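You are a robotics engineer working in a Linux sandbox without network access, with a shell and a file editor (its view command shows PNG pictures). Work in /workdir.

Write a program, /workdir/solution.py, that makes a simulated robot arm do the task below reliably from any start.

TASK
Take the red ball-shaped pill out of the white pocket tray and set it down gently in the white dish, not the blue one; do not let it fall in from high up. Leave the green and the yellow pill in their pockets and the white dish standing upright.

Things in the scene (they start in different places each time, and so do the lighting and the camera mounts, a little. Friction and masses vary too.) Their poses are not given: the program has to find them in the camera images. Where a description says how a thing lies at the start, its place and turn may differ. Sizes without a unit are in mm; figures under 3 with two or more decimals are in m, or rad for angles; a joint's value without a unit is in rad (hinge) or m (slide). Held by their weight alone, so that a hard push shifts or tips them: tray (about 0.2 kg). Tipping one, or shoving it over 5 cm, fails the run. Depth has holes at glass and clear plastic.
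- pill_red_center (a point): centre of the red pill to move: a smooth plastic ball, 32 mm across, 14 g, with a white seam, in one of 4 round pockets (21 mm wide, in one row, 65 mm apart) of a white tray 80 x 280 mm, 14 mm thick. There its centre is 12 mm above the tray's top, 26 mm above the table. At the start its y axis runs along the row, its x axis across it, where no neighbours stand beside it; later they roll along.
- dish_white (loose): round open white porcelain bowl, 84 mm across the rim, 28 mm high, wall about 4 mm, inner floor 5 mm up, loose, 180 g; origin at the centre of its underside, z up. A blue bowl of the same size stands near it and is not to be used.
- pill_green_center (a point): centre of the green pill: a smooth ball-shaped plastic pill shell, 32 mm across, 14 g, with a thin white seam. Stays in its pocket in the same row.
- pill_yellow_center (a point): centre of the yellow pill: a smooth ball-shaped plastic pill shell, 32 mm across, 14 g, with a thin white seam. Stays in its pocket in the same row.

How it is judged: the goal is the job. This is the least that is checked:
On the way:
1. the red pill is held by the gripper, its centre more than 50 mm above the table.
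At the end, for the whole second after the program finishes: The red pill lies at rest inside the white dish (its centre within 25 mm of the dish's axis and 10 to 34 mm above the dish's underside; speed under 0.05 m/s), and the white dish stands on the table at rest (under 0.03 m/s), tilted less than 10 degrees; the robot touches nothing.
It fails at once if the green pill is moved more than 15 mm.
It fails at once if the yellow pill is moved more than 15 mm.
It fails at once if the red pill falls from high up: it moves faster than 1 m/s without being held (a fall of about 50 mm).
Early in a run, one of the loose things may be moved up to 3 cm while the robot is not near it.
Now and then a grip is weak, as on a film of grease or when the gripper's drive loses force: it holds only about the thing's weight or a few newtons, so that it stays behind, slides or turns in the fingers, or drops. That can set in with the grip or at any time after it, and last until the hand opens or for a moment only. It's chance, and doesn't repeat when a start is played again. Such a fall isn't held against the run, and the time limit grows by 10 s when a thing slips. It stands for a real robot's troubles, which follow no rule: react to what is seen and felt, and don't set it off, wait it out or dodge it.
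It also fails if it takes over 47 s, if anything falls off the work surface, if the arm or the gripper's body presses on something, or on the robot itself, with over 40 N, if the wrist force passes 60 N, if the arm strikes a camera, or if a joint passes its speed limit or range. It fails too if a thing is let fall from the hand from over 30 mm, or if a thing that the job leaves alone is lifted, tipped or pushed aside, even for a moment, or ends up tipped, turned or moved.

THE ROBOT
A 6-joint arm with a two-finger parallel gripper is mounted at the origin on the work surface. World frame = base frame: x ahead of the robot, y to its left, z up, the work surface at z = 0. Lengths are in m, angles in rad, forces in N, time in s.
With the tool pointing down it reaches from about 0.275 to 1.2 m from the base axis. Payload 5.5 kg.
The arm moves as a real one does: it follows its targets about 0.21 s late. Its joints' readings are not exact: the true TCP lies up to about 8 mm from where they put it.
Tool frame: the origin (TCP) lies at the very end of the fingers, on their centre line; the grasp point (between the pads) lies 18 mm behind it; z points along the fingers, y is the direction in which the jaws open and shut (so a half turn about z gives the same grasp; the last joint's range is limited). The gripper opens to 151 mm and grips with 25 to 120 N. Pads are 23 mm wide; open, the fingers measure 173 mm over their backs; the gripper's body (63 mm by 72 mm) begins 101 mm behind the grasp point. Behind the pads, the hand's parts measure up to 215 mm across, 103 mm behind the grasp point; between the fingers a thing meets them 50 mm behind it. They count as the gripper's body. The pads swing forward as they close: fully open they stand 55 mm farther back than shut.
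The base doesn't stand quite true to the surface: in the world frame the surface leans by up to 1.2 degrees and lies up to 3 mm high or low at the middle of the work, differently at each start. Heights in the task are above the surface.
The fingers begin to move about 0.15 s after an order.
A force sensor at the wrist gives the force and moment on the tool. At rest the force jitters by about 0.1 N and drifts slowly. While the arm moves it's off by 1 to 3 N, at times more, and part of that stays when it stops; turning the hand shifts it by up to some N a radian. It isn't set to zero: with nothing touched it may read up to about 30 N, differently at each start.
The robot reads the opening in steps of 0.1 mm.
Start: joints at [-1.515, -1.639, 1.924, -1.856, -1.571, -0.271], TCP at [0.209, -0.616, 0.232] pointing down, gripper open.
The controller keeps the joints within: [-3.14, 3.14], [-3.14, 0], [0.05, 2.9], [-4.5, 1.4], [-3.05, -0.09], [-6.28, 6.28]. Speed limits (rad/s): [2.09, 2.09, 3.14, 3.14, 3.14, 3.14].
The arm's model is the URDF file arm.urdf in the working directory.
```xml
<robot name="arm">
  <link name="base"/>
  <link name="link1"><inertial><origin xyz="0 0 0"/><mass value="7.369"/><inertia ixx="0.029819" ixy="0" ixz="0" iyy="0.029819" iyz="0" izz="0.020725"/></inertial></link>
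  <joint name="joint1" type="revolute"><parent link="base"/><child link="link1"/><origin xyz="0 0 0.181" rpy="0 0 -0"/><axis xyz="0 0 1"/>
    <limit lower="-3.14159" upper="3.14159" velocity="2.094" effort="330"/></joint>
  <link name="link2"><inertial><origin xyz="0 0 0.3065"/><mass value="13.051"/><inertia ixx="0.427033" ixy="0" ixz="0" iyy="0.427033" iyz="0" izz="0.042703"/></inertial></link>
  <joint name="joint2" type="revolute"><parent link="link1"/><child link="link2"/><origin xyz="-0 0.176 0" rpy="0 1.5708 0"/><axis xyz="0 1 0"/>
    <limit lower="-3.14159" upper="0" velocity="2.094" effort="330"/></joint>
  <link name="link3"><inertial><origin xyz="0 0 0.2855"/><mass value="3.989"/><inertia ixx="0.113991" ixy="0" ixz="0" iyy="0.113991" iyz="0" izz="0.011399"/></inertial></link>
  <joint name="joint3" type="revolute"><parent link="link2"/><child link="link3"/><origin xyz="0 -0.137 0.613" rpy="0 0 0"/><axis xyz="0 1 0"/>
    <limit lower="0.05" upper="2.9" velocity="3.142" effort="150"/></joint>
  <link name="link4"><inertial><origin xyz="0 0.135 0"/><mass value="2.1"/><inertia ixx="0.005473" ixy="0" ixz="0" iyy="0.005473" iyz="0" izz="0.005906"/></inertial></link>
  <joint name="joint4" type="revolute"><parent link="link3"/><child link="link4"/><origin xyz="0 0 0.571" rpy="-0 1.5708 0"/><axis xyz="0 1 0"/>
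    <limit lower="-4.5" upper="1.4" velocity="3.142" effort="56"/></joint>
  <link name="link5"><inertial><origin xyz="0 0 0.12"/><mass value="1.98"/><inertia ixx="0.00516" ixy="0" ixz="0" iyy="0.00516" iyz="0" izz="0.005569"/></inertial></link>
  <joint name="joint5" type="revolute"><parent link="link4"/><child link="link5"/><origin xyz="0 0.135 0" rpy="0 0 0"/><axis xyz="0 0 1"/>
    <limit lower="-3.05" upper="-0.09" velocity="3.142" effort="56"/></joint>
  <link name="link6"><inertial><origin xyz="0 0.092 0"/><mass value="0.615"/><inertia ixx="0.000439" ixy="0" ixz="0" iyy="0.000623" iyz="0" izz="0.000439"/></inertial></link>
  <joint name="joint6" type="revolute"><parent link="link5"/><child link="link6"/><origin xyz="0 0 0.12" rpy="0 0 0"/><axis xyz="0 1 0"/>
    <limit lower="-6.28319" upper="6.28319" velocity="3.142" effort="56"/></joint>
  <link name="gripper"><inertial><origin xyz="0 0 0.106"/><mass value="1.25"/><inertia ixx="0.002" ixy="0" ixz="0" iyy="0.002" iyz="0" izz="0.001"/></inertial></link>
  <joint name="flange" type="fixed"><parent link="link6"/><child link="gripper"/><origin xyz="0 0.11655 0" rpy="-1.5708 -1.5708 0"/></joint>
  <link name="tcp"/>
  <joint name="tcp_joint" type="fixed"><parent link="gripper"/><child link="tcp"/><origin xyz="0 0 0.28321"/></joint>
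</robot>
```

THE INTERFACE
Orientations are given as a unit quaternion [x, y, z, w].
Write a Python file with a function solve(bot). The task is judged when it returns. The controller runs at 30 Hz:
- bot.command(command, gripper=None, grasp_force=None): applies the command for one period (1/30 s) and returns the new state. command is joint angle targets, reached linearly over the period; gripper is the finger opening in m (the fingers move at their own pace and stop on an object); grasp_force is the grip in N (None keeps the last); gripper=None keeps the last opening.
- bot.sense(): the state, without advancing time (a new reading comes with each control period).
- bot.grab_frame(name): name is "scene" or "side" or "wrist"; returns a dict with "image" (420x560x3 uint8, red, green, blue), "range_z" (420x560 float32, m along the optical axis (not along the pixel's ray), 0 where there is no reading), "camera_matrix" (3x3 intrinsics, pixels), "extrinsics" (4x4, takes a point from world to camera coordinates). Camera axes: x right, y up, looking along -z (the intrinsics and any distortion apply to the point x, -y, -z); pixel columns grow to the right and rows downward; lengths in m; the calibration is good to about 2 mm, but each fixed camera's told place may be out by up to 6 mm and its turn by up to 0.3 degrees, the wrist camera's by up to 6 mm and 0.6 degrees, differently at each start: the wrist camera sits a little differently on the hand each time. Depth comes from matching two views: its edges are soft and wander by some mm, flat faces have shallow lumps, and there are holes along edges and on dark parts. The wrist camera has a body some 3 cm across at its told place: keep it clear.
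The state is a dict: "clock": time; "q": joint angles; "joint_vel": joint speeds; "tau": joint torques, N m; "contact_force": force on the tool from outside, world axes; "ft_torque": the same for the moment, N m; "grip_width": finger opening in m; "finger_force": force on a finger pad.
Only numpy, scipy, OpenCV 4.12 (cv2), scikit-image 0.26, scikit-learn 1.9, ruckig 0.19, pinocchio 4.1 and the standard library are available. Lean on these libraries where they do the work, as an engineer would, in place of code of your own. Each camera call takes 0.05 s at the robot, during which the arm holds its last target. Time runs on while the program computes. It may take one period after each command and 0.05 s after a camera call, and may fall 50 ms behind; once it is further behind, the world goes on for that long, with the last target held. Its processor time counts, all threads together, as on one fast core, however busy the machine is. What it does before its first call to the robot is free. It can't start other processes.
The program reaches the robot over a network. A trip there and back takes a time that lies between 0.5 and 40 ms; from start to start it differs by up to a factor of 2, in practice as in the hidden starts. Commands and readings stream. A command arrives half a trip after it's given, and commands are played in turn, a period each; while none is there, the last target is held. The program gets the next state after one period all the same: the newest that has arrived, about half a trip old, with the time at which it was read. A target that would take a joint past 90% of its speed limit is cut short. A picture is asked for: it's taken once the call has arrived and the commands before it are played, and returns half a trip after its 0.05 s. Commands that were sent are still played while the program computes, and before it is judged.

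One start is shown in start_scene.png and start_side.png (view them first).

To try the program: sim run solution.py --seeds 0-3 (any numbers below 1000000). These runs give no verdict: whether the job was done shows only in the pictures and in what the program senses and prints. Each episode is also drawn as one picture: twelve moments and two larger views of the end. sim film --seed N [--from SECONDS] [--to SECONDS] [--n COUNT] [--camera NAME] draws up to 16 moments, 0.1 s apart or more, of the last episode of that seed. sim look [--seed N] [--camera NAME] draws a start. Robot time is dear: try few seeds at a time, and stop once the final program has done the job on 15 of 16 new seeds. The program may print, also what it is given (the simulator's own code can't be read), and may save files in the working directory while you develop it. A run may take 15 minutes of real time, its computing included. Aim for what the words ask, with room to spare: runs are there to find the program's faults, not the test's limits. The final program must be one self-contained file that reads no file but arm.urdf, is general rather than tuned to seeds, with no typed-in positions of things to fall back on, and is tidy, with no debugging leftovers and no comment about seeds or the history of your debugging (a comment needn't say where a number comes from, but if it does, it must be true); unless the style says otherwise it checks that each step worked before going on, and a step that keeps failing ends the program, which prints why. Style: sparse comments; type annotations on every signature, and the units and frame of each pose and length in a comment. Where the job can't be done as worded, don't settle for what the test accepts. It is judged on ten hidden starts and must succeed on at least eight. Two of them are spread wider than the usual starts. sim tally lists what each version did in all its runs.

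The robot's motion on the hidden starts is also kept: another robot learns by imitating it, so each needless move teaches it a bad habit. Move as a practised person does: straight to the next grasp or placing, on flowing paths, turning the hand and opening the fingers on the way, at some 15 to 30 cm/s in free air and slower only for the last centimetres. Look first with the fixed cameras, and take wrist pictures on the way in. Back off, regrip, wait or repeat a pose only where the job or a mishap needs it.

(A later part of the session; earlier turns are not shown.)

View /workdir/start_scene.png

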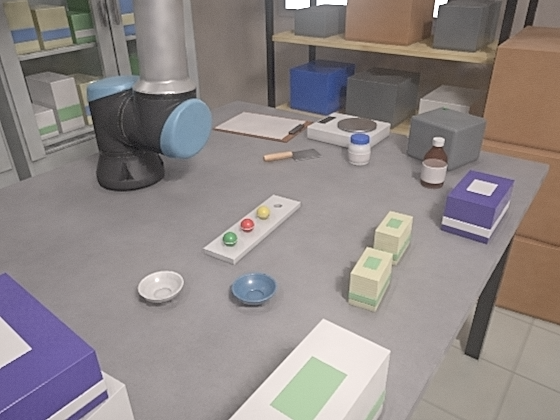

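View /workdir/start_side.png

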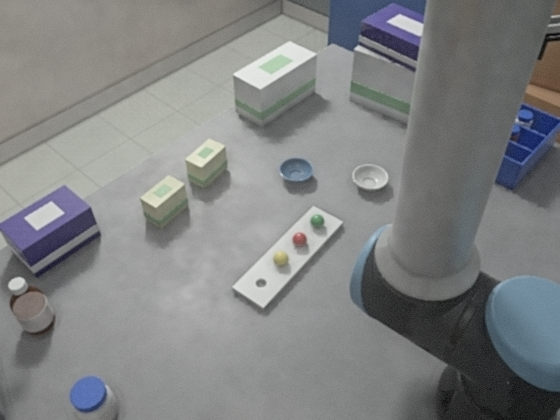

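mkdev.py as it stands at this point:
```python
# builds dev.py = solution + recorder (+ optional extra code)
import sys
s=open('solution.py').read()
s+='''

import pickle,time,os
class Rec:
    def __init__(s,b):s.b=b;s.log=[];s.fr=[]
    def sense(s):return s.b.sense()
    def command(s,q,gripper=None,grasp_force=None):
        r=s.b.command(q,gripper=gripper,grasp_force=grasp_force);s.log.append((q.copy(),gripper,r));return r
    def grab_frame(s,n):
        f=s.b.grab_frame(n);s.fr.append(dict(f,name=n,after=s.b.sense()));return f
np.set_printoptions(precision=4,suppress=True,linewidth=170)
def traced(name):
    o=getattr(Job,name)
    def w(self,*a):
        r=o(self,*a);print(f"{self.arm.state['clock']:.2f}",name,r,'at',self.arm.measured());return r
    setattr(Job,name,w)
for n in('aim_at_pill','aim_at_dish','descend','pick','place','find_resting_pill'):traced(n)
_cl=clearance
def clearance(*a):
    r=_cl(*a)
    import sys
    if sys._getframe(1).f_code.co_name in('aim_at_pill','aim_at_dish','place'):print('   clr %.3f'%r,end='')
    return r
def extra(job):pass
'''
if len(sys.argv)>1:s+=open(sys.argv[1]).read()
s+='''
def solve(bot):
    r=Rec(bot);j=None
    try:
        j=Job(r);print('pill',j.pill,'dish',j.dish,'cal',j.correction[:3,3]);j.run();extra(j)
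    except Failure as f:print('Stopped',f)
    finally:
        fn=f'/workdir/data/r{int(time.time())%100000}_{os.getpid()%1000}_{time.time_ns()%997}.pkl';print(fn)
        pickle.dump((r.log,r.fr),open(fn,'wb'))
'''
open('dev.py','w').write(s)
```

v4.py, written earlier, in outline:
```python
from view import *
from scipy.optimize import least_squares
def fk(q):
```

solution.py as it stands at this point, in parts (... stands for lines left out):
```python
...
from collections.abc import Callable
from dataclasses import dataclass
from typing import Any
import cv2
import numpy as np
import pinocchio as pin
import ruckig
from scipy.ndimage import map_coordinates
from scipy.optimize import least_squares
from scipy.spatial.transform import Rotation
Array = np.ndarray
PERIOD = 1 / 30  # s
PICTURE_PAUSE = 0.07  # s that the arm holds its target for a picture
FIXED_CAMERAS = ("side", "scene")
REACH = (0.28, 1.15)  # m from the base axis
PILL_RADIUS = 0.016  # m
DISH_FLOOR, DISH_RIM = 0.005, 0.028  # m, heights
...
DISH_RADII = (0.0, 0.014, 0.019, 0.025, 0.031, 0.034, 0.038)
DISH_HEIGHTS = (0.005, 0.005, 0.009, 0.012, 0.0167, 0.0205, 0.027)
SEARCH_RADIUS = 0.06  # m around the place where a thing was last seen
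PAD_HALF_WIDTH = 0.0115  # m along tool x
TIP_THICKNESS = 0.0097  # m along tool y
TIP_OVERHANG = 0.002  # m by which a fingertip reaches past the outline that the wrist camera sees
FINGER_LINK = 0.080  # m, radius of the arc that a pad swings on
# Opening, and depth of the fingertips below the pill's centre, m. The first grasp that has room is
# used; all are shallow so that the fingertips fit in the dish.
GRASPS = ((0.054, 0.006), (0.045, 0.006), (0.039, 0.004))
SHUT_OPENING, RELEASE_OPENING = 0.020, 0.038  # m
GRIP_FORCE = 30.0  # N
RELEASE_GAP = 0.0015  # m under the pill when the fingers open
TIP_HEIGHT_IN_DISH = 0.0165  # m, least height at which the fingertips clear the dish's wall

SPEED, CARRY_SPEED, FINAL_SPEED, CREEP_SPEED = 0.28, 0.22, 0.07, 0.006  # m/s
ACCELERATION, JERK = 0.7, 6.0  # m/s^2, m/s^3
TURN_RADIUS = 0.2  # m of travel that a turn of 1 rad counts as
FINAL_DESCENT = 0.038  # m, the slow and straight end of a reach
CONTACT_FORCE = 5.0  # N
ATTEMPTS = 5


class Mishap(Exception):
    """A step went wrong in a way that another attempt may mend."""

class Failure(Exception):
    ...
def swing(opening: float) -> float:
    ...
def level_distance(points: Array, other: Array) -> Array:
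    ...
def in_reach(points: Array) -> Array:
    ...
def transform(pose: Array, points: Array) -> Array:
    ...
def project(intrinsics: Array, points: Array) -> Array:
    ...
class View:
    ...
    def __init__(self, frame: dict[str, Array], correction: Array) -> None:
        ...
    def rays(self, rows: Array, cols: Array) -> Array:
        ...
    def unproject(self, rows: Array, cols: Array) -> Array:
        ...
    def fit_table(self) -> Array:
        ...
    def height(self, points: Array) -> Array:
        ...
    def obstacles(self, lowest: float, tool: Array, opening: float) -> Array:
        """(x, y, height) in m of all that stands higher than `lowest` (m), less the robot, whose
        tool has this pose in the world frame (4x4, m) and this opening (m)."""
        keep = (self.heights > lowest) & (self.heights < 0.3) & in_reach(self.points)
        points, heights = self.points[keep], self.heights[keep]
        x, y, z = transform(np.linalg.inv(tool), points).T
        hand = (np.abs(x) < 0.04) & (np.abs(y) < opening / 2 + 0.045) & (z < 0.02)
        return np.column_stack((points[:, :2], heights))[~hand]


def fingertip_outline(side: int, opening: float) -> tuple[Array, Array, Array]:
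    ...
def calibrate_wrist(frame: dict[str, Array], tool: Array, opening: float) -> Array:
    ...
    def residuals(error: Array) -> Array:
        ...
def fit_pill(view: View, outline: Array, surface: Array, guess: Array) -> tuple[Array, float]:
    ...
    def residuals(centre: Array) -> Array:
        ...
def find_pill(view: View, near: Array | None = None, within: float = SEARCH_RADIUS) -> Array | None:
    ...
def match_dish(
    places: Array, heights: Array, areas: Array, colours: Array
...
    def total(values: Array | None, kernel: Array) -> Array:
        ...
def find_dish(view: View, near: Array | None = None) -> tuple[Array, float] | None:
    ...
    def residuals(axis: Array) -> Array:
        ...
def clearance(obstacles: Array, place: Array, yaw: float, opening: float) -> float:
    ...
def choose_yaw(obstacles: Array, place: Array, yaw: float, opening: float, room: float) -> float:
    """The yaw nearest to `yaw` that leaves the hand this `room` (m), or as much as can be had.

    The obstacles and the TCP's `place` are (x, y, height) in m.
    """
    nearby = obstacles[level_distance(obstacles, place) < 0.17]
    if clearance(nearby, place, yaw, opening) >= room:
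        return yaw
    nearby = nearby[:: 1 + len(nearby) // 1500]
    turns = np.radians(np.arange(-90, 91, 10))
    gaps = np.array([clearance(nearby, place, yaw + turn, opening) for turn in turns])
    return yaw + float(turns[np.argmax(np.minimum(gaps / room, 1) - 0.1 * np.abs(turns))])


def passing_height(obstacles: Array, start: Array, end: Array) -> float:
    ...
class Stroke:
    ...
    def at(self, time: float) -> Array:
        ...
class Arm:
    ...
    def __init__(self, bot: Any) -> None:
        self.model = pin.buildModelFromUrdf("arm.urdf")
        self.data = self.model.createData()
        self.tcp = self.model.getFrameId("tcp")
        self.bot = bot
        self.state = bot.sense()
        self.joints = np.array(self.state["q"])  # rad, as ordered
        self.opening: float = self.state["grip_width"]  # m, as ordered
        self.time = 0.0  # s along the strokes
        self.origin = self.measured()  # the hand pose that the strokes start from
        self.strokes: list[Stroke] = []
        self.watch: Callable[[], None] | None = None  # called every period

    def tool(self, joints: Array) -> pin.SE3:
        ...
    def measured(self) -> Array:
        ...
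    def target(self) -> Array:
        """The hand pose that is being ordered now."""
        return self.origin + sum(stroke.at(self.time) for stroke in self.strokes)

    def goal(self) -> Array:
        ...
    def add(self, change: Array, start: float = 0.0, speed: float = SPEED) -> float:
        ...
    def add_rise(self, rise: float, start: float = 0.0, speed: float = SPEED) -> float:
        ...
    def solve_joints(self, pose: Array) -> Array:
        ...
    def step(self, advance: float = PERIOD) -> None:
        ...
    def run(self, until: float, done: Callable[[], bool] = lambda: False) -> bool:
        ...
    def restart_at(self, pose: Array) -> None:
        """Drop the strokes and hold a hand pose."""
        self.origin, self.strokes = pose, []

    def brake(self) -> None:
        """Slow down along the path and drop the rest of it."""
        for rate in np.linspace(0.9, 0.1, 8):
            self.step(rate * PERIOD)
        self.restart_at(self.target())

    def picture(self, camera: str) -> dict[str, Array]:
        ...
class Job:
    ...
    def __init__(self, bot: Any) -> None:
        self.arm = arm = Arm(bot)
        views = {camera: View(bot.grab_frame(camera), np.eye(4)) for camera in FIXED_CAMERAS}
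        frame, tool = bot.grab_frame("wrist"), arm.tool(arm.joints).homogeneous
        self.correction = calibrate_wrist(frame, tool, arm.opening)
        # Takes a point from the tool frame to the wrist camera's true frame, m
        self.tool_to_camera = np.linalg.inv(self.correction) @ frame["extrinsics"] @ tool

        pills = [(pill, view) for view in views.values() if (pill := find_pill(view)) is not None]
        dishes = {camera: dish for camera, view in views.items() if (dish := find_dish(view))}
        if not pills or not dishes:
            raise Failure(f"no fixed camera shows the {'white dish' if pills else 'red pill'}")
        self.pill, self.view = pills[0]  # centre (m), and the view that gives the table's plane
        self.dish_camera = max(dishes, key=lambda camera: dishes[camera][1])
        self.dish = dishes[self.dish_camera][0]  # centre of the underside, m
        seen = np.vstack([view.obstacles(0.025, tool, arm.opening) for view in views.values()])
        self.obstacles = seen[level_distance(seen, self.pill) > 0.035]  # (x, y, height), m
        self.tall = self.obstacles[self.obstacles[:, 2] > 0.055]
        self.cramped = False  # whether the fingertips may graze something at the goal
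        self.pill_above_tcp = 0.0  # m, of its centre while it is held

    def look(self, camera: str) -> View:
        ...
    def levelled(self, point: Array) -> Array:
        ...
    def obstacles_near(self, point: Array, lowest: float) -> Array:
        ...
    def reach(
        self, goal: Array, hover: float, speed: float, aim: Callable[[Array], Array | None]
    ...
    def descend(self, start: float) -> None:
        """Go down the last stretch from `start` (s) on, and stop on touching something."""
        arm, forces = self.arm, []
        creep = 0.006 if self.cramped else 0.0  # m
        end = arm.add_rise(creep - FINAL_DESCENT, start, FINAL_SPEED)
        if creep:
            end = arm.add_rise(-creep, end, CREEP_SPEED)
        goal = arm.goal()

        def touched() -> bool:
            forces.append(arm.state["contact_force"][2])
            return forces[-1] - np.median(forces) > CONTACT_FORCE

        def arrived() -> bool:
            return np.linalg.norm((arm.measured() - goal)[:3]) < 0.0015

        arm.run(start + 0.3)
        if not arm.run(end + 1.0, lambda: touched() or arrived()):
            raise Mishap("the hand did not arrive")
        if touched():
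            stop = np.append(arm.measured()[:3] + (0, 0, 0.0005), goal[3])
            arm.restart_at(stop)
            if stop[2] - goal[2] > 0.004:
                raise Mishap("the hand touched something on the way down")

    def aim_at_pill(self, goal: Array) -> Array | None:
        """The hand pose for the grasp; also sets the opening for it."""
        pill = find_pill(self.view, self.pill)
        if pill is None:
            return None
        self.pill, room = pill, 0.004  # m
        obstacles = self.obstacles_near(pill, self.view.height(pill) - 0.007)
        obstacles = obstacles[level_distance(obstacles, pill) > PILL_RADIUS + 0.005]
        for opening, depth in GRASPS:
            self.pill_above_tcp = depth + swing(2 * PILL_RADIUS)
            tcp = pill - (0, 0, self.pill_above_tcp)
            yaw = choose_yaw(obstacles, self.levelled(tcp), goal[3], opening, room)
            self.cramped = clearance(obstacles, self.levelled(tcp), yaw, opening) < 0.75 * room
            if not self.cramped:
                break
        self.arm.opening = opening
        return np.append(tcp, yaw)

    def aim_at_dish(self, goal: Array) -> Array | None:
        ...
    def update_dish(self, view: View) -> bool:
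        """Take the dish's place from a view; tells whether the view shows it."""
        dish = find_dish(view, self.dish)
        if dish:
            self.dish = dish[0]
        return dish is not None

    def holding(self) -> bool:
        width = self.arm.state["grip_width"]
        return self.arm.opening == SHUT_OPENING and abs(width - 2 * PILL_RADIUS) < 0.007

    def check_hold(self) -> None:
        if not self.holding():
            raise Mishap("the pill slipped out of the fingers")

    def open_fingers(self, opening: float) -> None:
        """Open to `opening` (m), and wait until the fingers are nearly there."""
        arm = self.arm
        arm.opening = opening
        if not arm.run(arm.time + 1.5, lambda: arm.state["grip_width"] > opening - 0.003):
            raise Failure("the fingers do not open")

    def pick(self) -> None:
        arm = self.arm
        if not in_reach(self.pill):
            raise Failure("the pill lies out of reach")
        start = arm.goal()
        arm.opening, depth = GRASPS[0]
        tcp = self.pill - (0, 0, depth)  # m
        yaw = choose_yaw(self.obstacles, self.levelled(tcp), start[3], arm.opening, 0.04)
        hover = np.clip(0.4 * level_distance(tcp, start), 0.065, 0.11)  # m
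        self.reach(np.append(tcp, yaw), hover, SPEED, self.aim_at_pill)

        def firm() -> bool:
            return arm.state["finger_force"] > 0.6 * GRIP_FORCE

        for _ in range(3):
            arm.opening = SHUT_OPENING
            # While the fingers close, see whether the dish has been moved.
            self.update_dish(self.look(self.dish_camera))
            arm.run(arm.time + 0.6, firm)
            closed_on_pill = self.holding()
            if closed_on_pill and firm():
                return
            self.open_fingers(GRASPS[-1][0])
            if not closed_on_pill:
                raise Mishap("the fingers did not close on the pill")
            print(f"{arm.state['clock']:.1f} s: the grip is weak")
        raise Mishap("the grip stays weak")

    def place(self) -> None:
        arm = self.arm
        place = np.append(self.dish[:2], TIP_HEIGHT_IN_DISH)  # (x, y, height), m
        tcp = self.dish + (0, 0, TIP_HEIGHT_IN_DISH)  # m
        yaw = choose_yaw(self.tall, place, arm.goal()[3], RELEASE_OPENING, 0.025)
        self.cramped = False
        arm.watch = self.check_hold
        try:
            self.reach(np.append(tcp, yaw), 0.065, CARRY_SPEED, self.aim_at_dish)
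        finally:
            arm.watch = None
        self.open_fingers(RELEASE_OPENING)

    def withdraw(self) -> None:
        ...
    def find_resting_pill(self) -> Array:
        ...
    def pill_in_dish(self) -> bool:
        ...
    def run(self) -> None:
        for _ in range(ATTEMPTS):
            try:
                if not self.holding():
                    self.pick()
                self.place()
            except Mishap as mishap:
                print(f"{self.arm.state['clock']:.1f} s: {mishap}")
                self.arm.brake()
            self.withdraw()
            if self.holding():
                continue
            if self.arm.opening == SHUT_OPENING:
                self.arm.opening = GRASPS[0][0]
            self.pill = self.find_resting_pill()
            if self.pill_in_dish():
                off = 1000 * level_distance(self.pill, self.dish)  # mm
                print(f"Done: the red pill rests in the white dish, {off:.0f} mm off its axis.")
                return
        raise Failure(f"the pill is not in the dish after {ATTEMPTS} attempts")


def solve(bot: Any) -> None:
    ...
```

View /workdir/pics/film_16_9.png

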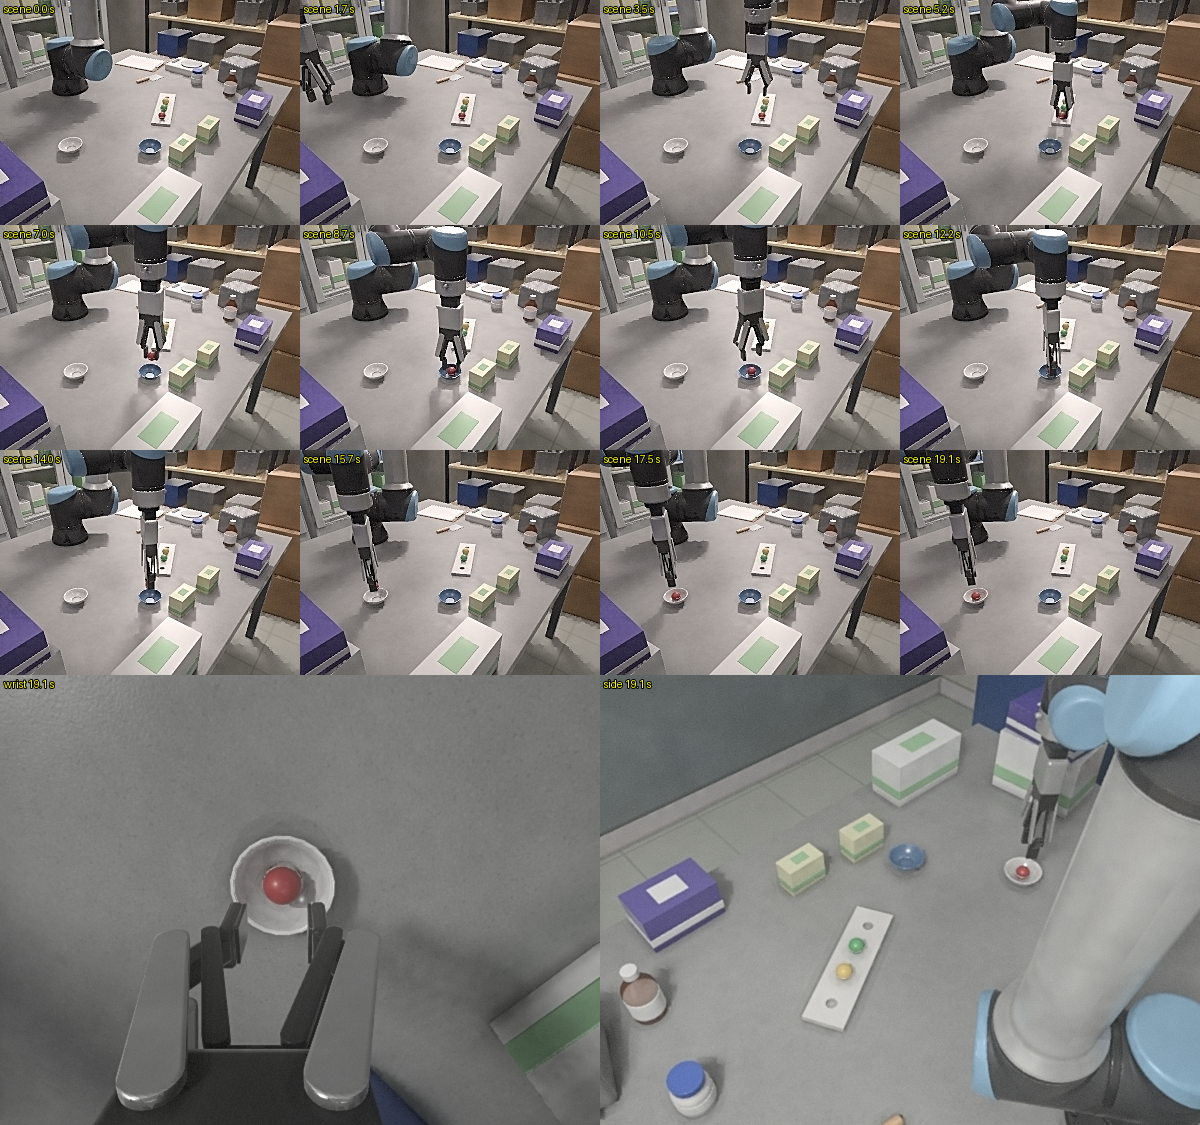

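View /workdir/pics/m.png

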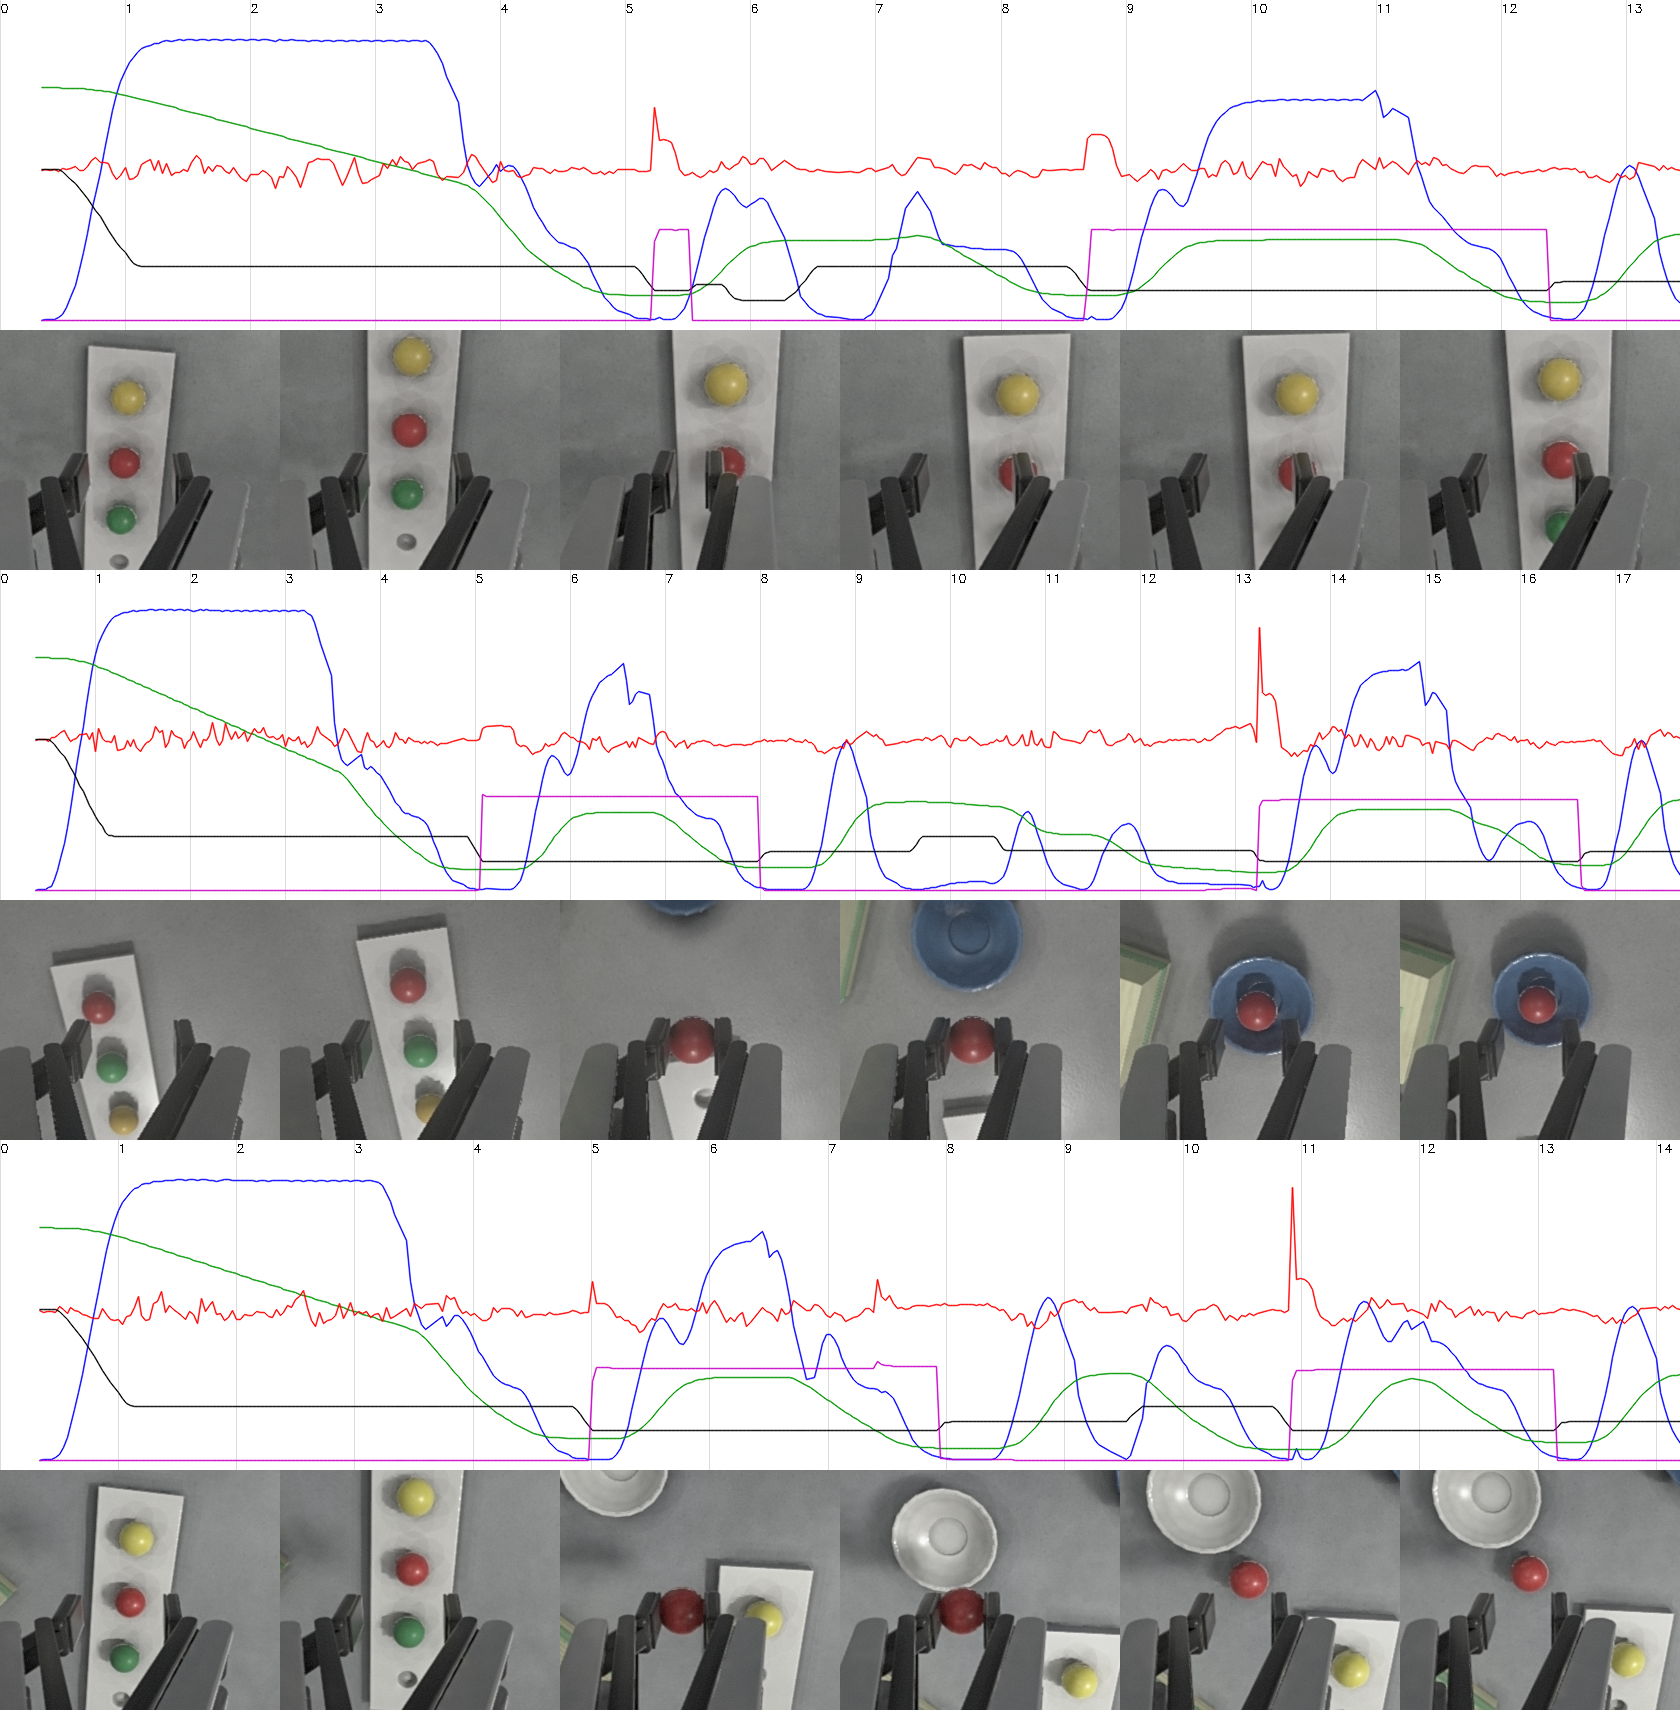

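```bash
cd /workdir; python - <<'E'
s=open('solution.py').read()
def rep(a,b):
    global s
    assert s.count(a)==1,a
    s=s.replace(a,b)
rep("SHUT_OPENING, RELEASE_OPENING = 0.020, 0.038","SHUT_OPENING, RELEASE_OPENING = 0.025, 0.038")
rep("CONTACT_FORCE = 5.0","CONTACT_FORCE = 6.0")
rep('''        return np.column_stack((points[:, :2], heights))[~hand]
''','''        shoulder = (level_distance(points, np.zeros(2)) < REACH[0] + 0.05) & (heights > 0.1)
        return np.column_stack((points[:, :2], heights))[~hand & ~shoulder]
''')
rep('''    return yaw + float(turns[np.argmax(np.minimum(gaps / room, 1) - 0.1 * np.abs(turns))])
''','''    costs = 0.1 * room * np.abs(turns) + 0.001 * (turns != 0)  # m of room that a turn must gain
    return yaw + float(turns[np.argmax(np.minimum(gaps, room) - costs)])
''')
rep('''        self.watch: Callable''','''        self.floor = -np.inf  # m, the least z that the TCP is ordered to
        self.watch: Callable''')
rep('''        return self.origin + sum(stroke.at(self.time) for stroke in self.strokes)
''','''        pose = self.origin + sum(stroke.at(self.time) for stroke in self.strokes)
        pose[2] = max(pose[2], self.floor)
        return pose
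''')
rep("self.origin, self.strokes = pose, []","self.origin, self.strokes, self.floor = pose, [], -np.inf")
rep('''        """Slow down along the path and drop the rest of it."""
''','''        """Stop sinking at once, slow down along the path and drop the rest of it."""
        self.floor = self.measured()[2]
''')
rep('''        return self.arm.opening == SHUT_OPENING and abs(width - 2 * PILL_RADIUS) < 0.007
''','''        return self.arm.opening == SHUT_OPENING and SHUT_OPENING + 0.002 < width < 0.037
''')
rep('''        if not self.holding():
            raise Mishap("the pill slipped''','''        if not self.holding():
            self.arm.opening = RELEASE_OPENING
            raise Mishap("the pill slipped''')
rep('''    def pick(self) -> None:
''','''    def pick(self, obstacles: Array) -> None:
        """Grasp the pill, turning the hand on the way to suit `obstacles` (x, y, height in m)."""
''')
rep("yaw = choose_yaw(self.obstacles, self.levelled(tcp), start[3]","yaw = choose_yaw(obstacles, self.levelled(tcp), start[3]")
rep('''        for _ in range(ATTEMPTS):
''','''        for attempt in range(ATTEMPTS):
''')
rep("                    self.pick()\n","                    self.pick(self.tall if attempt else self.obstacles)\n")
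rep('''            if self.arm.opening == SHUT_OPENING:
                self.arm.opening = GRASPS[0][0]
''','')
rep('''    def place(self) -> None:
''','''    def place(self) -> None:
        """Carry the pill to the dish and let go of it just above the floor."""
''')
open('solution.py','w').write(s)
E
cat > late.py <<'E'
ZT=0.058
_step=Arm.step
def _s(self,advance=PERIOD):
    z=self.measured()[2]
    if self.watch and z>.07:self.up=1
    if self.watch and hasattr(self,'up') and z<ZT and not hasattr(self,'n'):self.n=0
    b=self.bot
    if hasattr(self,'n') and self.n<2:
        self.n+=1;o=b.command;b.command=lambda q,gripper,grasp_force:o(q,gripper=.035,grasp_force=grasp_force)
        try:_step(self,advance)
        finally:del b.command
    else:_step(self,advance)
Arm.step=_s
E
python mkdev.py late.py; sim run dev.py --seeds 11-12
```

```text
seed 11: ran (9.8 s, 0.19 s of it while the program computed)
  peaks (forces smoothed over 0.04 s; joint_speed as a share of its limit): {'wrist_N': 31.15, 'joint_speed': 0.37}
  printed:
    pill [0.4082 0.0695 0.0154] dish [ 0.466  -0.1288 -0.0042] cal [-0.0017  0.0034  0.0035]
       clr 0.0453.26 aim_at_pill [ 0.4187  0.0685  0.0182 -1.9421] at [ 0.3956  0.0211  0.1274 -1.8934]
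       clr 0.0423.54 aim_at_pill [ 0.4186  0.0684  0.0177 -1.9421] at [ 0.4069  0.0616  0.1102 -1.9338]
    4.62 descend None at [ 0.4186  0.0684  0.0189 -1.9421]
    4.97 pick None at [ 0.4187  0.0684  0.0178 -1.9421]
    6.11 aim_at_dish [ 0.4698 -0.0996  0.016  -1.9421] at [ 0.4368 -0.0022  0.0766 -1.942 ]
    6.38 aim_at_dish [ 0.4694 -0.1003  0.016  -1.9421] at [ 0.4508 -0.0581  0.0769 -1.9422]
    7.1 s: the pill slipped out of the fingers
    8.37 find_resting_pill [ 0.467  -0.0988  0.0219] at [ 0.4695 -0.1003  0.0852 -1.9421]
    Done: the red pill rests in the white dish, 4 mm off its axis.
    /workdir/data/r15020_572_740.pkl
seed 12: ran (9.77 s, 0.18 s of it while the program computed)
  peaks (forces smoothed over 0.04 s; joint_speed as a share of its limit): {'wrist_N': 59.98, 'joint_speed': 0.31}
  printed:
    pill [ 0.4658 -0.0127  0.019 ] dish [ 0.585  -0.1951 -0.007 ] cal [ 0.0013 -0.0014 -0.004 ]
       clr 0.0423.08 aim_at_pill [ 0.4685 -0.0142  0.0188 -1.5931] at [ 0.445  -0.0647  0.1324 -1.5632]
       clr 0.0413.38 aim_at_pill [ 0.4679 -0.0138  0.0189 -1.5931] at [ 0.4635 -0.0204  0.1135 -1.5884]
    4.47 descend None at [ 0.4678 -0.0137  0.0201 -1.5931]
    4.82 pick None at [ 0.4679 -0.0138  0.019  -1.5931]
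    6.05 aim_at_dish [ 0.5782 -0.1921  0.0196 -1.5931] at [ 0.5195 -0.0977  0.0744 -1.5931]
    6.33 aim_at_dish [ 0.5777 -0.1916  0.019  -1.5931] at [ 0.5497 -0.1477  0.0745 -1.5931]
    7.1 s: the pill slipped out of the fingers
    8.39 find_resting_pill [ 0.5776 -0.1908  0.025 ] at [ 0.5778 -0.1916  0.0885 -1.5931]
    Done: the red pill rests in the white dish, 2 mm off its axis.
    /workdir/data/r15020_573_90.pkl
seed 11 drawn, picture: /workdir/pics/film_19_11.png
seed 12 drawn, picture: /workdir/pics/film_19_12.png
2 run
```

```bash
cd /workdir; python - <<'E'
import pickle,glob,numpy as np
from v4 import fk
for fn in sorted(glob.glob('data/r15020*')):
    log,fr=pickle.load(open(fn,'rb'));print(fn)
    for q,g,s in log:
        if 6.75<s['clock']<7.55:print(round(s['clock'],2),g,round(fk(q)[2,3]*1e3,1),round(fk(s['q'])[2,3]*1e3,1),round(s['grip_width']*1e3,1),round(s['finger_force'],1),s['contact_force'].round(1))
E
```

```text
data/r15020_572_740.pkl
6.76 0.025 40.6 60.0 29.0 31.1 [-3.5  2.9 -2.9]
6.79 0.025 38.3 57.0 29.0 31.1 [-3.4  1.9 -3.7]
6.83 0.035 35.9 54.1 29.0 31.1 [-3.4  3.  -3.2]
6.86 0.035 33.6 51.2 29.0 31.1 [-3.8  2.7 -3.1]
6.89 0.025 31.3 48.5 29.0 31.1 [-3.4  2.3 -2.5]
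6.92 0.025 28.9 45.8 29.0 31.1 [-3.2  1.5 -2.3]
6.96 0.025 26.6 43.3 29.0 31.1 [-3.   2.2 -3. ]
6.99 0.025 24.3 40.8 31.6 0.9 [-3.4  2.3 -2.8]
7.03 0.025 21.9 38.3 34.6 0.0 [-4.2  2.4 -2.6]
7.06 0.025 19.8 35.9 32.3 0.0 [-4.3  2.5 -2.9]
7.09 0.025 18.0 33.5 27.4 2.6 [-4.6  2.5 -2.6]
7.12 0.025 16.8 31.1 25.5 11.8 [-4.5  2.9 -2.9]
7.16 0.038 31.1 28.8 25.4 12.5 [-4.6  2.7 -2.9]
7.19 0.038 31.1 26.5 25.4 20.7 [-8.6  4.6 19.1]
7.22 0.038 31.1 25.7 25.4 26.5 [-11.6   6.1  40.8]
7.26 0.038 31.1 26.0 25.4 20.5 [-7.5  4.2 21.6]
7.29 0.038 31.1 26.6 25.4 15.7 [-4.1  2.3  5.8]
7.33 0.038 31.1 27.1 28.0 0.0 [-4.6  2.4 -3.7]
7.36 0.038 31.1 27.7 33.1 0.0 [-4.3  2.9 -3.4]
7.39 0.038 31.1 28.3 37.3 0.0 [-4.2  2.8 -3. ]
7.42 0.038 31.1 28.9 37.9 0.0 [-4.3  2.5 -2.8]
7.46 0.038 31.4 29.5 38.0 0.0 [-4.1  2.2 -2.7]
7.49 0.038 32.1 29.9 38.0 0.0 [-4.2  2.5 -2.6]
7.53 0.038 33.5 30.2 38.0 0.0 [-4.   2.4 -2.8]
data/r15020_573_90.pkl
6.78 0.025 39.0 56.9 29.3 30.1 [ 2.1  6.3 -0.7]
6.81 0.035 36.7 54.2 29.3 30.1 [ 2.   6.4 -0.9]
6.84 0.035 34.4 51.6 29.3 30.1 [ 2.3  6.5 -1.8]
6.88 0.025 32.0 48.9 29.3 30.1 [ 2.1  6.8 -1.6]
6.91 0.025 29.7 46.4 29.3 30.1 [ 1.8  7.3 -0.9]
6.94 0.025 27.4 43.9 29.3 30.1 [ 2.2  6.9 -1.4]
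6.97 0.025 25.1 41.4 31.8 0.1 [ 2.3  6.9 -1.6]
7.01 0.025 22.9 39.0 34.7 0.0 [ 2.   6.9 -1.3]
7.04 0.025 21.1 36.6 32.3 0.0 [ 2.5  6.5 -2.5]
7.08 0.025 19.9 34.2 27.6 17.5 [ 2.5  6.5 -1.6]
7.11 0.025 19.3 31.9 26.3 28.9 [ 2.   6.8 -1.7]
7.14 0.038 31.9 29.7 26.3 37.9 [-5.8  9.6 32.9]
7.17 0.038 31.9 28.7 26.3 44.1 [-15.1  10.9  65.2]
7.21 0.038 31.9 28.5 26.3 44.4 [-14.1  11.1  66.6]
7.24 0.038 31.9 28.9 26.3 39.9 [-9.4  9.3 45.8]
7.28 0.038 31.9 29.3 26.3 35.8 [-2.9  8.2 26.9]
7.31 0.038 31.9 29.6 28.9 5.5 [1.9 6.5 3.4]
7.34 0.038 31.9 29.5 34.0 0.0 [ 1.7  6.3 -1.9]
7.38 0.038 31.9 29.7 37.5 0.0 [ 1.4  6.6 -1.6]
7.41 0.038 31.9 30.1 37.9 0.0 [ 1.9  6.3 -1.1]
7.44 0.038 32.2 30.5 38.0 0.0 [ 1.8  6.2 -1.2]
7.47 0.038 32.9 30.8 38.0 0.0 [ 1.8  6.5 -1.1]
7.51 0.038 34.3 31.1 38.0 0.0 [ 2.1  6.2 -1.2]
7.54 0.038 36.4 31.3 38.0 0.0 [ 2.   6.3 -1.5]
```

```bash
cd /workdir; python - <<'E'
s=open('solution.py').read()
def rep(a,b):
    global s
    assert s.count(a)==1,a
    s=s.replace(a,b)
rep("GRIP_FORCE = 30.0  # N\n","GRIP_FORCE = 30.0  # N\nGRIPPED_WIDTH = 0.029  # m, the opening when the pads are pressed on the pill's middle\n")
rep('''SPEED, CARRY_SPEED, FINAL_SPEED, CREEP_SPEED = 0.28, 0.22, 0.07, 0.006  # m/s
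''','''SPEED, CARRY_SPEED, FINAL_SPEED = 0.28, 0.22, 0.07  # m/s
''')
rep('''CONTACT_FORCE =''','''# Length (m) and speed (m/s) of a still slower end, where the hand may come down on something
NO_CREEP, CRAMPED_CREEP, DISH_CREEP = (0.0, FINAL_SPEED), (0.006, 0.006), (0.02, 0.028)
CONTACT_FORCE =''')
rep('''        """Stop sinking at once, slow down along the path and drop the rest of it."""
        self.floor = self.measured()[2]
''','''        """Pull up at once, slow down along the path and drop the rest of it."""
        self.floor = self.measured()[2] + 0.012
''')
rep("        self.cramped = False  # whether the fingertips may graze something at the goal\n","        self.creep = NO_CREEP  # how the present reach ends\n")
rep('''        creep = 0.006 if self.cramped else 0.0  # m
        end = arm.add_rise(creep - FINAL_DESCENT, start, FINAL_SPEED)
        if creep:
            end = arm.add_rise(-creep, end, CREEP_SPEED)
''','''        creep, creep_speed = self.creep
        end = arm.add_rise(creep - FINAL_DESCENT, start, FINAL_SPEED)
        if creep:
            end = arm.add_rise(-creep, end - 0.13, creep_speed)
''')
rep('''            self.cramped = clearance(obstacles, self.levelled(tcp), yaw, opening) < 0.75 * room
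            if not self.cramped:
                break
        self.arm.opening = opening
''','''            cramped = clearance(obstacles, self.levelled(tcp), yaw, opening) < 0.75 * room
            if not cramped:
                break
        self.arm.opening, self.creep = opening, CRAMPED_CREEP if cramped else NO_CREEP
''')
i=s.index("    def holding(");j=s.index("    def open_fingers")
s=s[:i]+'''    def holding(self) -> bool:
        """Whether the fingers have stopped on something no wider than the pill."""
        width, force = self.arm.state["grip_width"], self.arm.state["finger_force"]
        stopped = width > SHUT_OPENING + 0.002 or force > 3.0
        return self.arm.opening == SHUT_OPENING and stopped and width < 2 * PILL_RADIUS + 0.005

'''+s[j:]
rep('''        self.cramped = False
        arm.watch = self.check_hold
''','''        least_width = min(arm.state["grip_width"], GRIPPED_WIDTH) - 0.0012  # m

        def check_hold() -> None:
            if not self.holding() or arm.state["grip_width"] < least_width:
                raise Mishap("the pill slipped")

        self.creep, arm.watch = DISH_CREEP, check_hold
''')
rep('''            if self.holding():
                continue
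''','''            if self.holding():
                continue
            self.arm.opening = max(self.arm.opening, RELEASE_OPENING)
''')
rep('''            stop = np.append(arm.measured()[:3] + (0, 0, 0.0005), goal[3])
            arm.restart_at(stop)
            if stop[2] - goal[2] > 0.004:
                raise Mishap("the hand touched something on the way down")
''','''            stop = arm.measured()[:3]  # m
            if stop[2] - goal[2] > 0.0035:
                raise Mishap("the hand touched something on the way down")
            arm.restart_at(np.append(stop + (0, 0, 0.0005), goal[3]))
''')
open('solution.py','w').write(s)
E
sed -i 's/^ZT=.*/ZT=0.046/' late.py; python mkdev.py late.py; sim run dev.py --seeds 11-12;  python - <<'E'
import pickle,glob,numpy as np
from v4 import fk
for fn in sorted(glob.glob('data/r*'))[-2:]:
    log,fr=pickle.load(open(fn,'rb'));print(fn)
    for q,g,s in log:
        if 7.0<s['clock']<7.8:print(round(s['clock'],2),g,round(fk(q)[2,3]*1e3,1),round(fk(s['q'])[2,3]*1e3,1),round(s['grip_width']*1e3,1),round(s['finger_force'],1),s['contact_force'].round(1))
E
```

```text
seed 11: ran (12.22 s, 0.12 s of it while the program computed)
  peaks (forces smoothed over 0.04 s; joint_speed as a share of its limit): {'wrist_N': 2.3, 'joint_speed': 0.37}
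  printed:
    pill [0.4082 0.0695 0.0154] dish [ 0.466  -0.1288 -0.0042] cal [-0.0017  0.0034  0.0035]
       clr 0.0453.24 aim_at_pill [ 0.4187  0.0683  0.0181 -1.9421] at [ 0.3956  0.0211  0.1274 -1.8934]
       clr 0.0433.52 aim_at_pill [ 0.4188  0.0682  0.0176 -1.9421] at [ 0.4069  0.0616  0.1102 -1.9338]
    4.61 descend None at [ 0.4187  0.0682  0.0188 -1.9421]
    4.96 pick None at [ 0.4188  0.0681  0.0177 -1.9421]
    6.06 aim_at_dish [ 0.4698 -0.0997  0.0165 -1.9421] at [ 0.4341  0.004   0.0763 -1.942 ]
    6.33 aim_at_dish [ 0.4694 -0.1001  0.0164 -1.9421] at [ 0.4471 -0.0523  0.0768 -1.9422]
    7.2 s: the pill slipped
    8.04 aim_at_dish [ 0.469  -0.1011  0.0292 -1.9421] at [ 0.4696 -0.1002  0.0695 -1.9421]
    8.18 aim_at_dish [ 0.4687 -0.1013  0.0291 -1.9421] at [ 0.4697 -0.1003  0.0803 -1.9421]
    9.62 descend None at [ 0.4686 -0.1012  0.0303 -1.9421]
    9.89 place None at [ 0.4686 -0.1012  0.0292 -1.9421]
    10.83 find_resting_pill [ 0.4688 -0.1003  0.0221] at [ 0.4688 -0.1014  0.0846 -1.9421]
    Done: the red pill rests in the white dish, 1 mm off its axis.
    /workdir/data/r15110_151_983.pkl
seed 12: ran (15.52 s, 0.19 s of it while the program computed)
  peaks (forces smoothed over 0.04 s; joint_speed as a share of its limit): {'wrist_N': 2.27, 'joint_speed': 0.31}
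  printed:
    pill [ 0.4658 -0.0127  0.019 ] dish [ 0.585  -0.1951 -0.007 ] cal [ 0.0013 -0.0014 -0.004 ]
       clr 0.0413.03 aim_at_pill [ 0.4684 -0.0139  0.0191 -1.5931] at [ 0.445  -0.0647  0.1324 -1.5632]
       clr 0.0403.34 aim_at_pill [ 0.468  -0.0138  0.0191 -1.5931] at [ 0.4635 -0.0203  0.1135 -1.5884]
    4.42 descend None at [ 0.4679 -0.0138  0.0202 -1.5931]
    4.78 pick None at [ 0.468  -0.0138  0.0191 -1.5931]
    5.3 s: the pill slipped
    5.92 find_resting_pill [ 0.4678 -0.014   0.0269] at [ 0.478  -0.0303  0.0738 -1.5931]
       clr 0.0426.43 aim_at_pill [ 0.4686 -0.0143  0.0189 -1.5931] at [ 0.4751 -0.0255  0.0808 -1.5932]
       clr 0.0416.58 aim_at_pill [ 0.4685 -0.0139  0.0195 -1.5931] at [ 0.4708 -0.0186  0.0843 -1.593 ]
    7.66 descend None at [ 0.4684 -0.0139  0.0207 -1.5931]
    8.01 pick None at [ 0.4685 -0.0139  0.0196 -1.5931]
    9.21 aim_at_dish [ 0.5781 -0.1921  0.02   -1.5931] at [ 0.5163 -0.0926  0.0743 -1.593 ]
    9.49 aim_at_dish [ 0.5778 -0.1918  0.0193 -1.5931] at [ 0.5466 -0.1434  0.0745 -1.5931]
    10.4 s: the pill slipped
    11.23 aim_at_dish [ 0.5773 -0.192   0.0313 -1.5931] at [ 0.5779 -0.1918  0.0717 -1.5931]
    11.38 aim_at_dish [ 0.5775 -0.1916  0.0312 -1.5931] at [ 0.5781 -0.1919  0.0834 -1.593 ]
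    12.83 descend None at [ 0.5774 -0.1916  0.0324 -1.5931]
    13.10 place None at [ 0.5775 -0.1916  0.0313 -1.5931]
    14.07 find_resting_pill [ 0.5781 -0.192   0.0249] at [ 0.5776 -0.1917  0.0876 -1.593 ]
    Done: the red pill rests in the white dish, 1 mm off its axis.
    /workdir/data/r15138_153_489.pkl
seed 11 drawn, picture: /workdir/pics/film_21_11.png
seed 12 drawn, picture: /workdir/pics/film_21_12.png
2 run
data/r15110_151_983.pkl
7.01 0.025 31.5 39.8 29.0 31.1 [-4.2  2.5 -3.1]
7.04 0.025 30.6 38.4 29.0 31.1 [-3.9  2.7 -3.2]
7.08 0.025 29.7 37.1 29.0 31.1 [-4.1  2.7 -3. ]
7.11 0.025 28.7 35.9 31.6 0.9 [-4.4  2.4 -2.9]
7.14 0.025 27.8 34.8 34.6 0.0 [-4.   2.5 -2.4]
7.17 0.025 26.9 33.7 32.3 0.0 [-4.5  2.4 -2.6]
7.21 0.025 25.9 32.7 27.4 3.6 [-4.5  2.3 -3.2]
7.24 0.025 44.7 31.6 25.6 13.7 [-3.9  2.7 -2.9]
7.28 0.025 44.7 30.6 25.4 14.4 [-3.8  2.8 -2.9]
7.31 0.025 44.7 30.1 25.4 14.4 [-4.2  2.3 -6.4]
7.34 0.025 44.7 31.1 25.4 14.4 [-4.6  3.  -5.4]
7.38 0.025 44.7 33.2 25.4 14.5 [-4.1  2.9 -4.1]
7.41 0.025 44.7 35.5 25.4 14.5 [-4.3  2.3 -3.2]
7.44 0.025 44.7 37.5 25.4 14.5 [-4.5  2.3 -2.4]
7.47 0.025 44.7 39.2 25.4 14.5 [-4.3  2.4 -2.7]
7.51 0.025 44.7 40.6 25.4 14.5 [-4.5  2.9 -2.4]
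7.54 0.025 44.9 41.6 25.4 14.5 [-4.3  2.3 -2.7]
7.58 0.025 45.7 42.4 25.4 14.5 [-4.4  2.7 -2.7]
7.61 0.025 47.0 43.0 25.4 14.5 [-4.4  2.5 -3.1]
7.64 0.025 49.2 43.5 25.4 14.5 [-4.   2.5 -2.8]
7.67 0.025 52.1 44.0 25.4 14.5 [-4.2  2.8 -2.8]
7.71 0.025 55.7 44.5 25.4 14.5 [-4.   2.5 -3.3]
7.74 0.025 59.8 45.3 25.4 14.5 [-3.7  2.6 -3.2]
7.78 0.025 64.2 46.5 25.4 14.5 [-4.   2.1 -3.2]
data/r15138_153_489.pkl
7.03 0.054 39.7 58.5 54.0 0.0 [ 2.   6.5 -1.6]
7.06 0.054 37.4 55.5 54.0 0.0 [ 2.7  6.7 -2.6]
7.09 0.054 35.1 52.6 54.0 0.0 [ 2.7  6.8 -1.4]
7.12 0.054 32.7 49.9 54.0 0.0 [ 1.4  6.6 -1.3]
7.16 0.054 30.4 47.3 54.0 0.0 [ 1.   6.3 -1.7]
7.19 0.054 28.1 44.7 54.0 0.0 [ 1.1  6.2 -0.5]
7.22 0.054 25.7 42.2 54.0 0.0 [ 1.3  6.4 -1.3]
7.26 0.054 23.6 39.8 54.0 0.0 [ 1.   6.1 -1.3]
7.29 0.054 21.7 37.4 54.0 0.0 [ 1.3  6.2 -1.4]
7.33 0.054 20.4 35.0 54.0 0.0 [ 1.9  5.7 -1.3]
7.36 0.054 19.8 32.6 54.0 0.0 [ 1.6  6.1 -0.9]
7.39 0.054 19.5 30.3 54.0 0.0 [ 2.   5.9 -1. ]
7.42 0.054 19.5 28.2 54.0 0.0 [ 2.3  5.8 -0.8]
7.46 0.054 19.5 26.3 54.0 0.0 [ 2.   6.6 -1.3]
7.49 0.054 19.5 24.7 54.0 0.0 [ 2.   6.5 -1.7]
7.53 0.054 19.5 23.5 54.0 0.0 [ 2.   6.4 -1.9]
7.56 0.054 19.5 22.5 54.0 0.0 [ 2.1  6.2 -2. ]
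7.59 0.054 19.5 21.7 54.0 0.0 [ 1.9  6.3 -1.1]
7.62 0.054 19.5 21.1 54.0 0.0 [ 1.9  6.6 -1.2]
7.66 0.054 19.5 20.7 54.0 0.0 [ 1.9  6.4 -1.4]
7.69 0.025 19.5 20.4 54.0 0.0 [ 1.9  6.2 -1.5]
```

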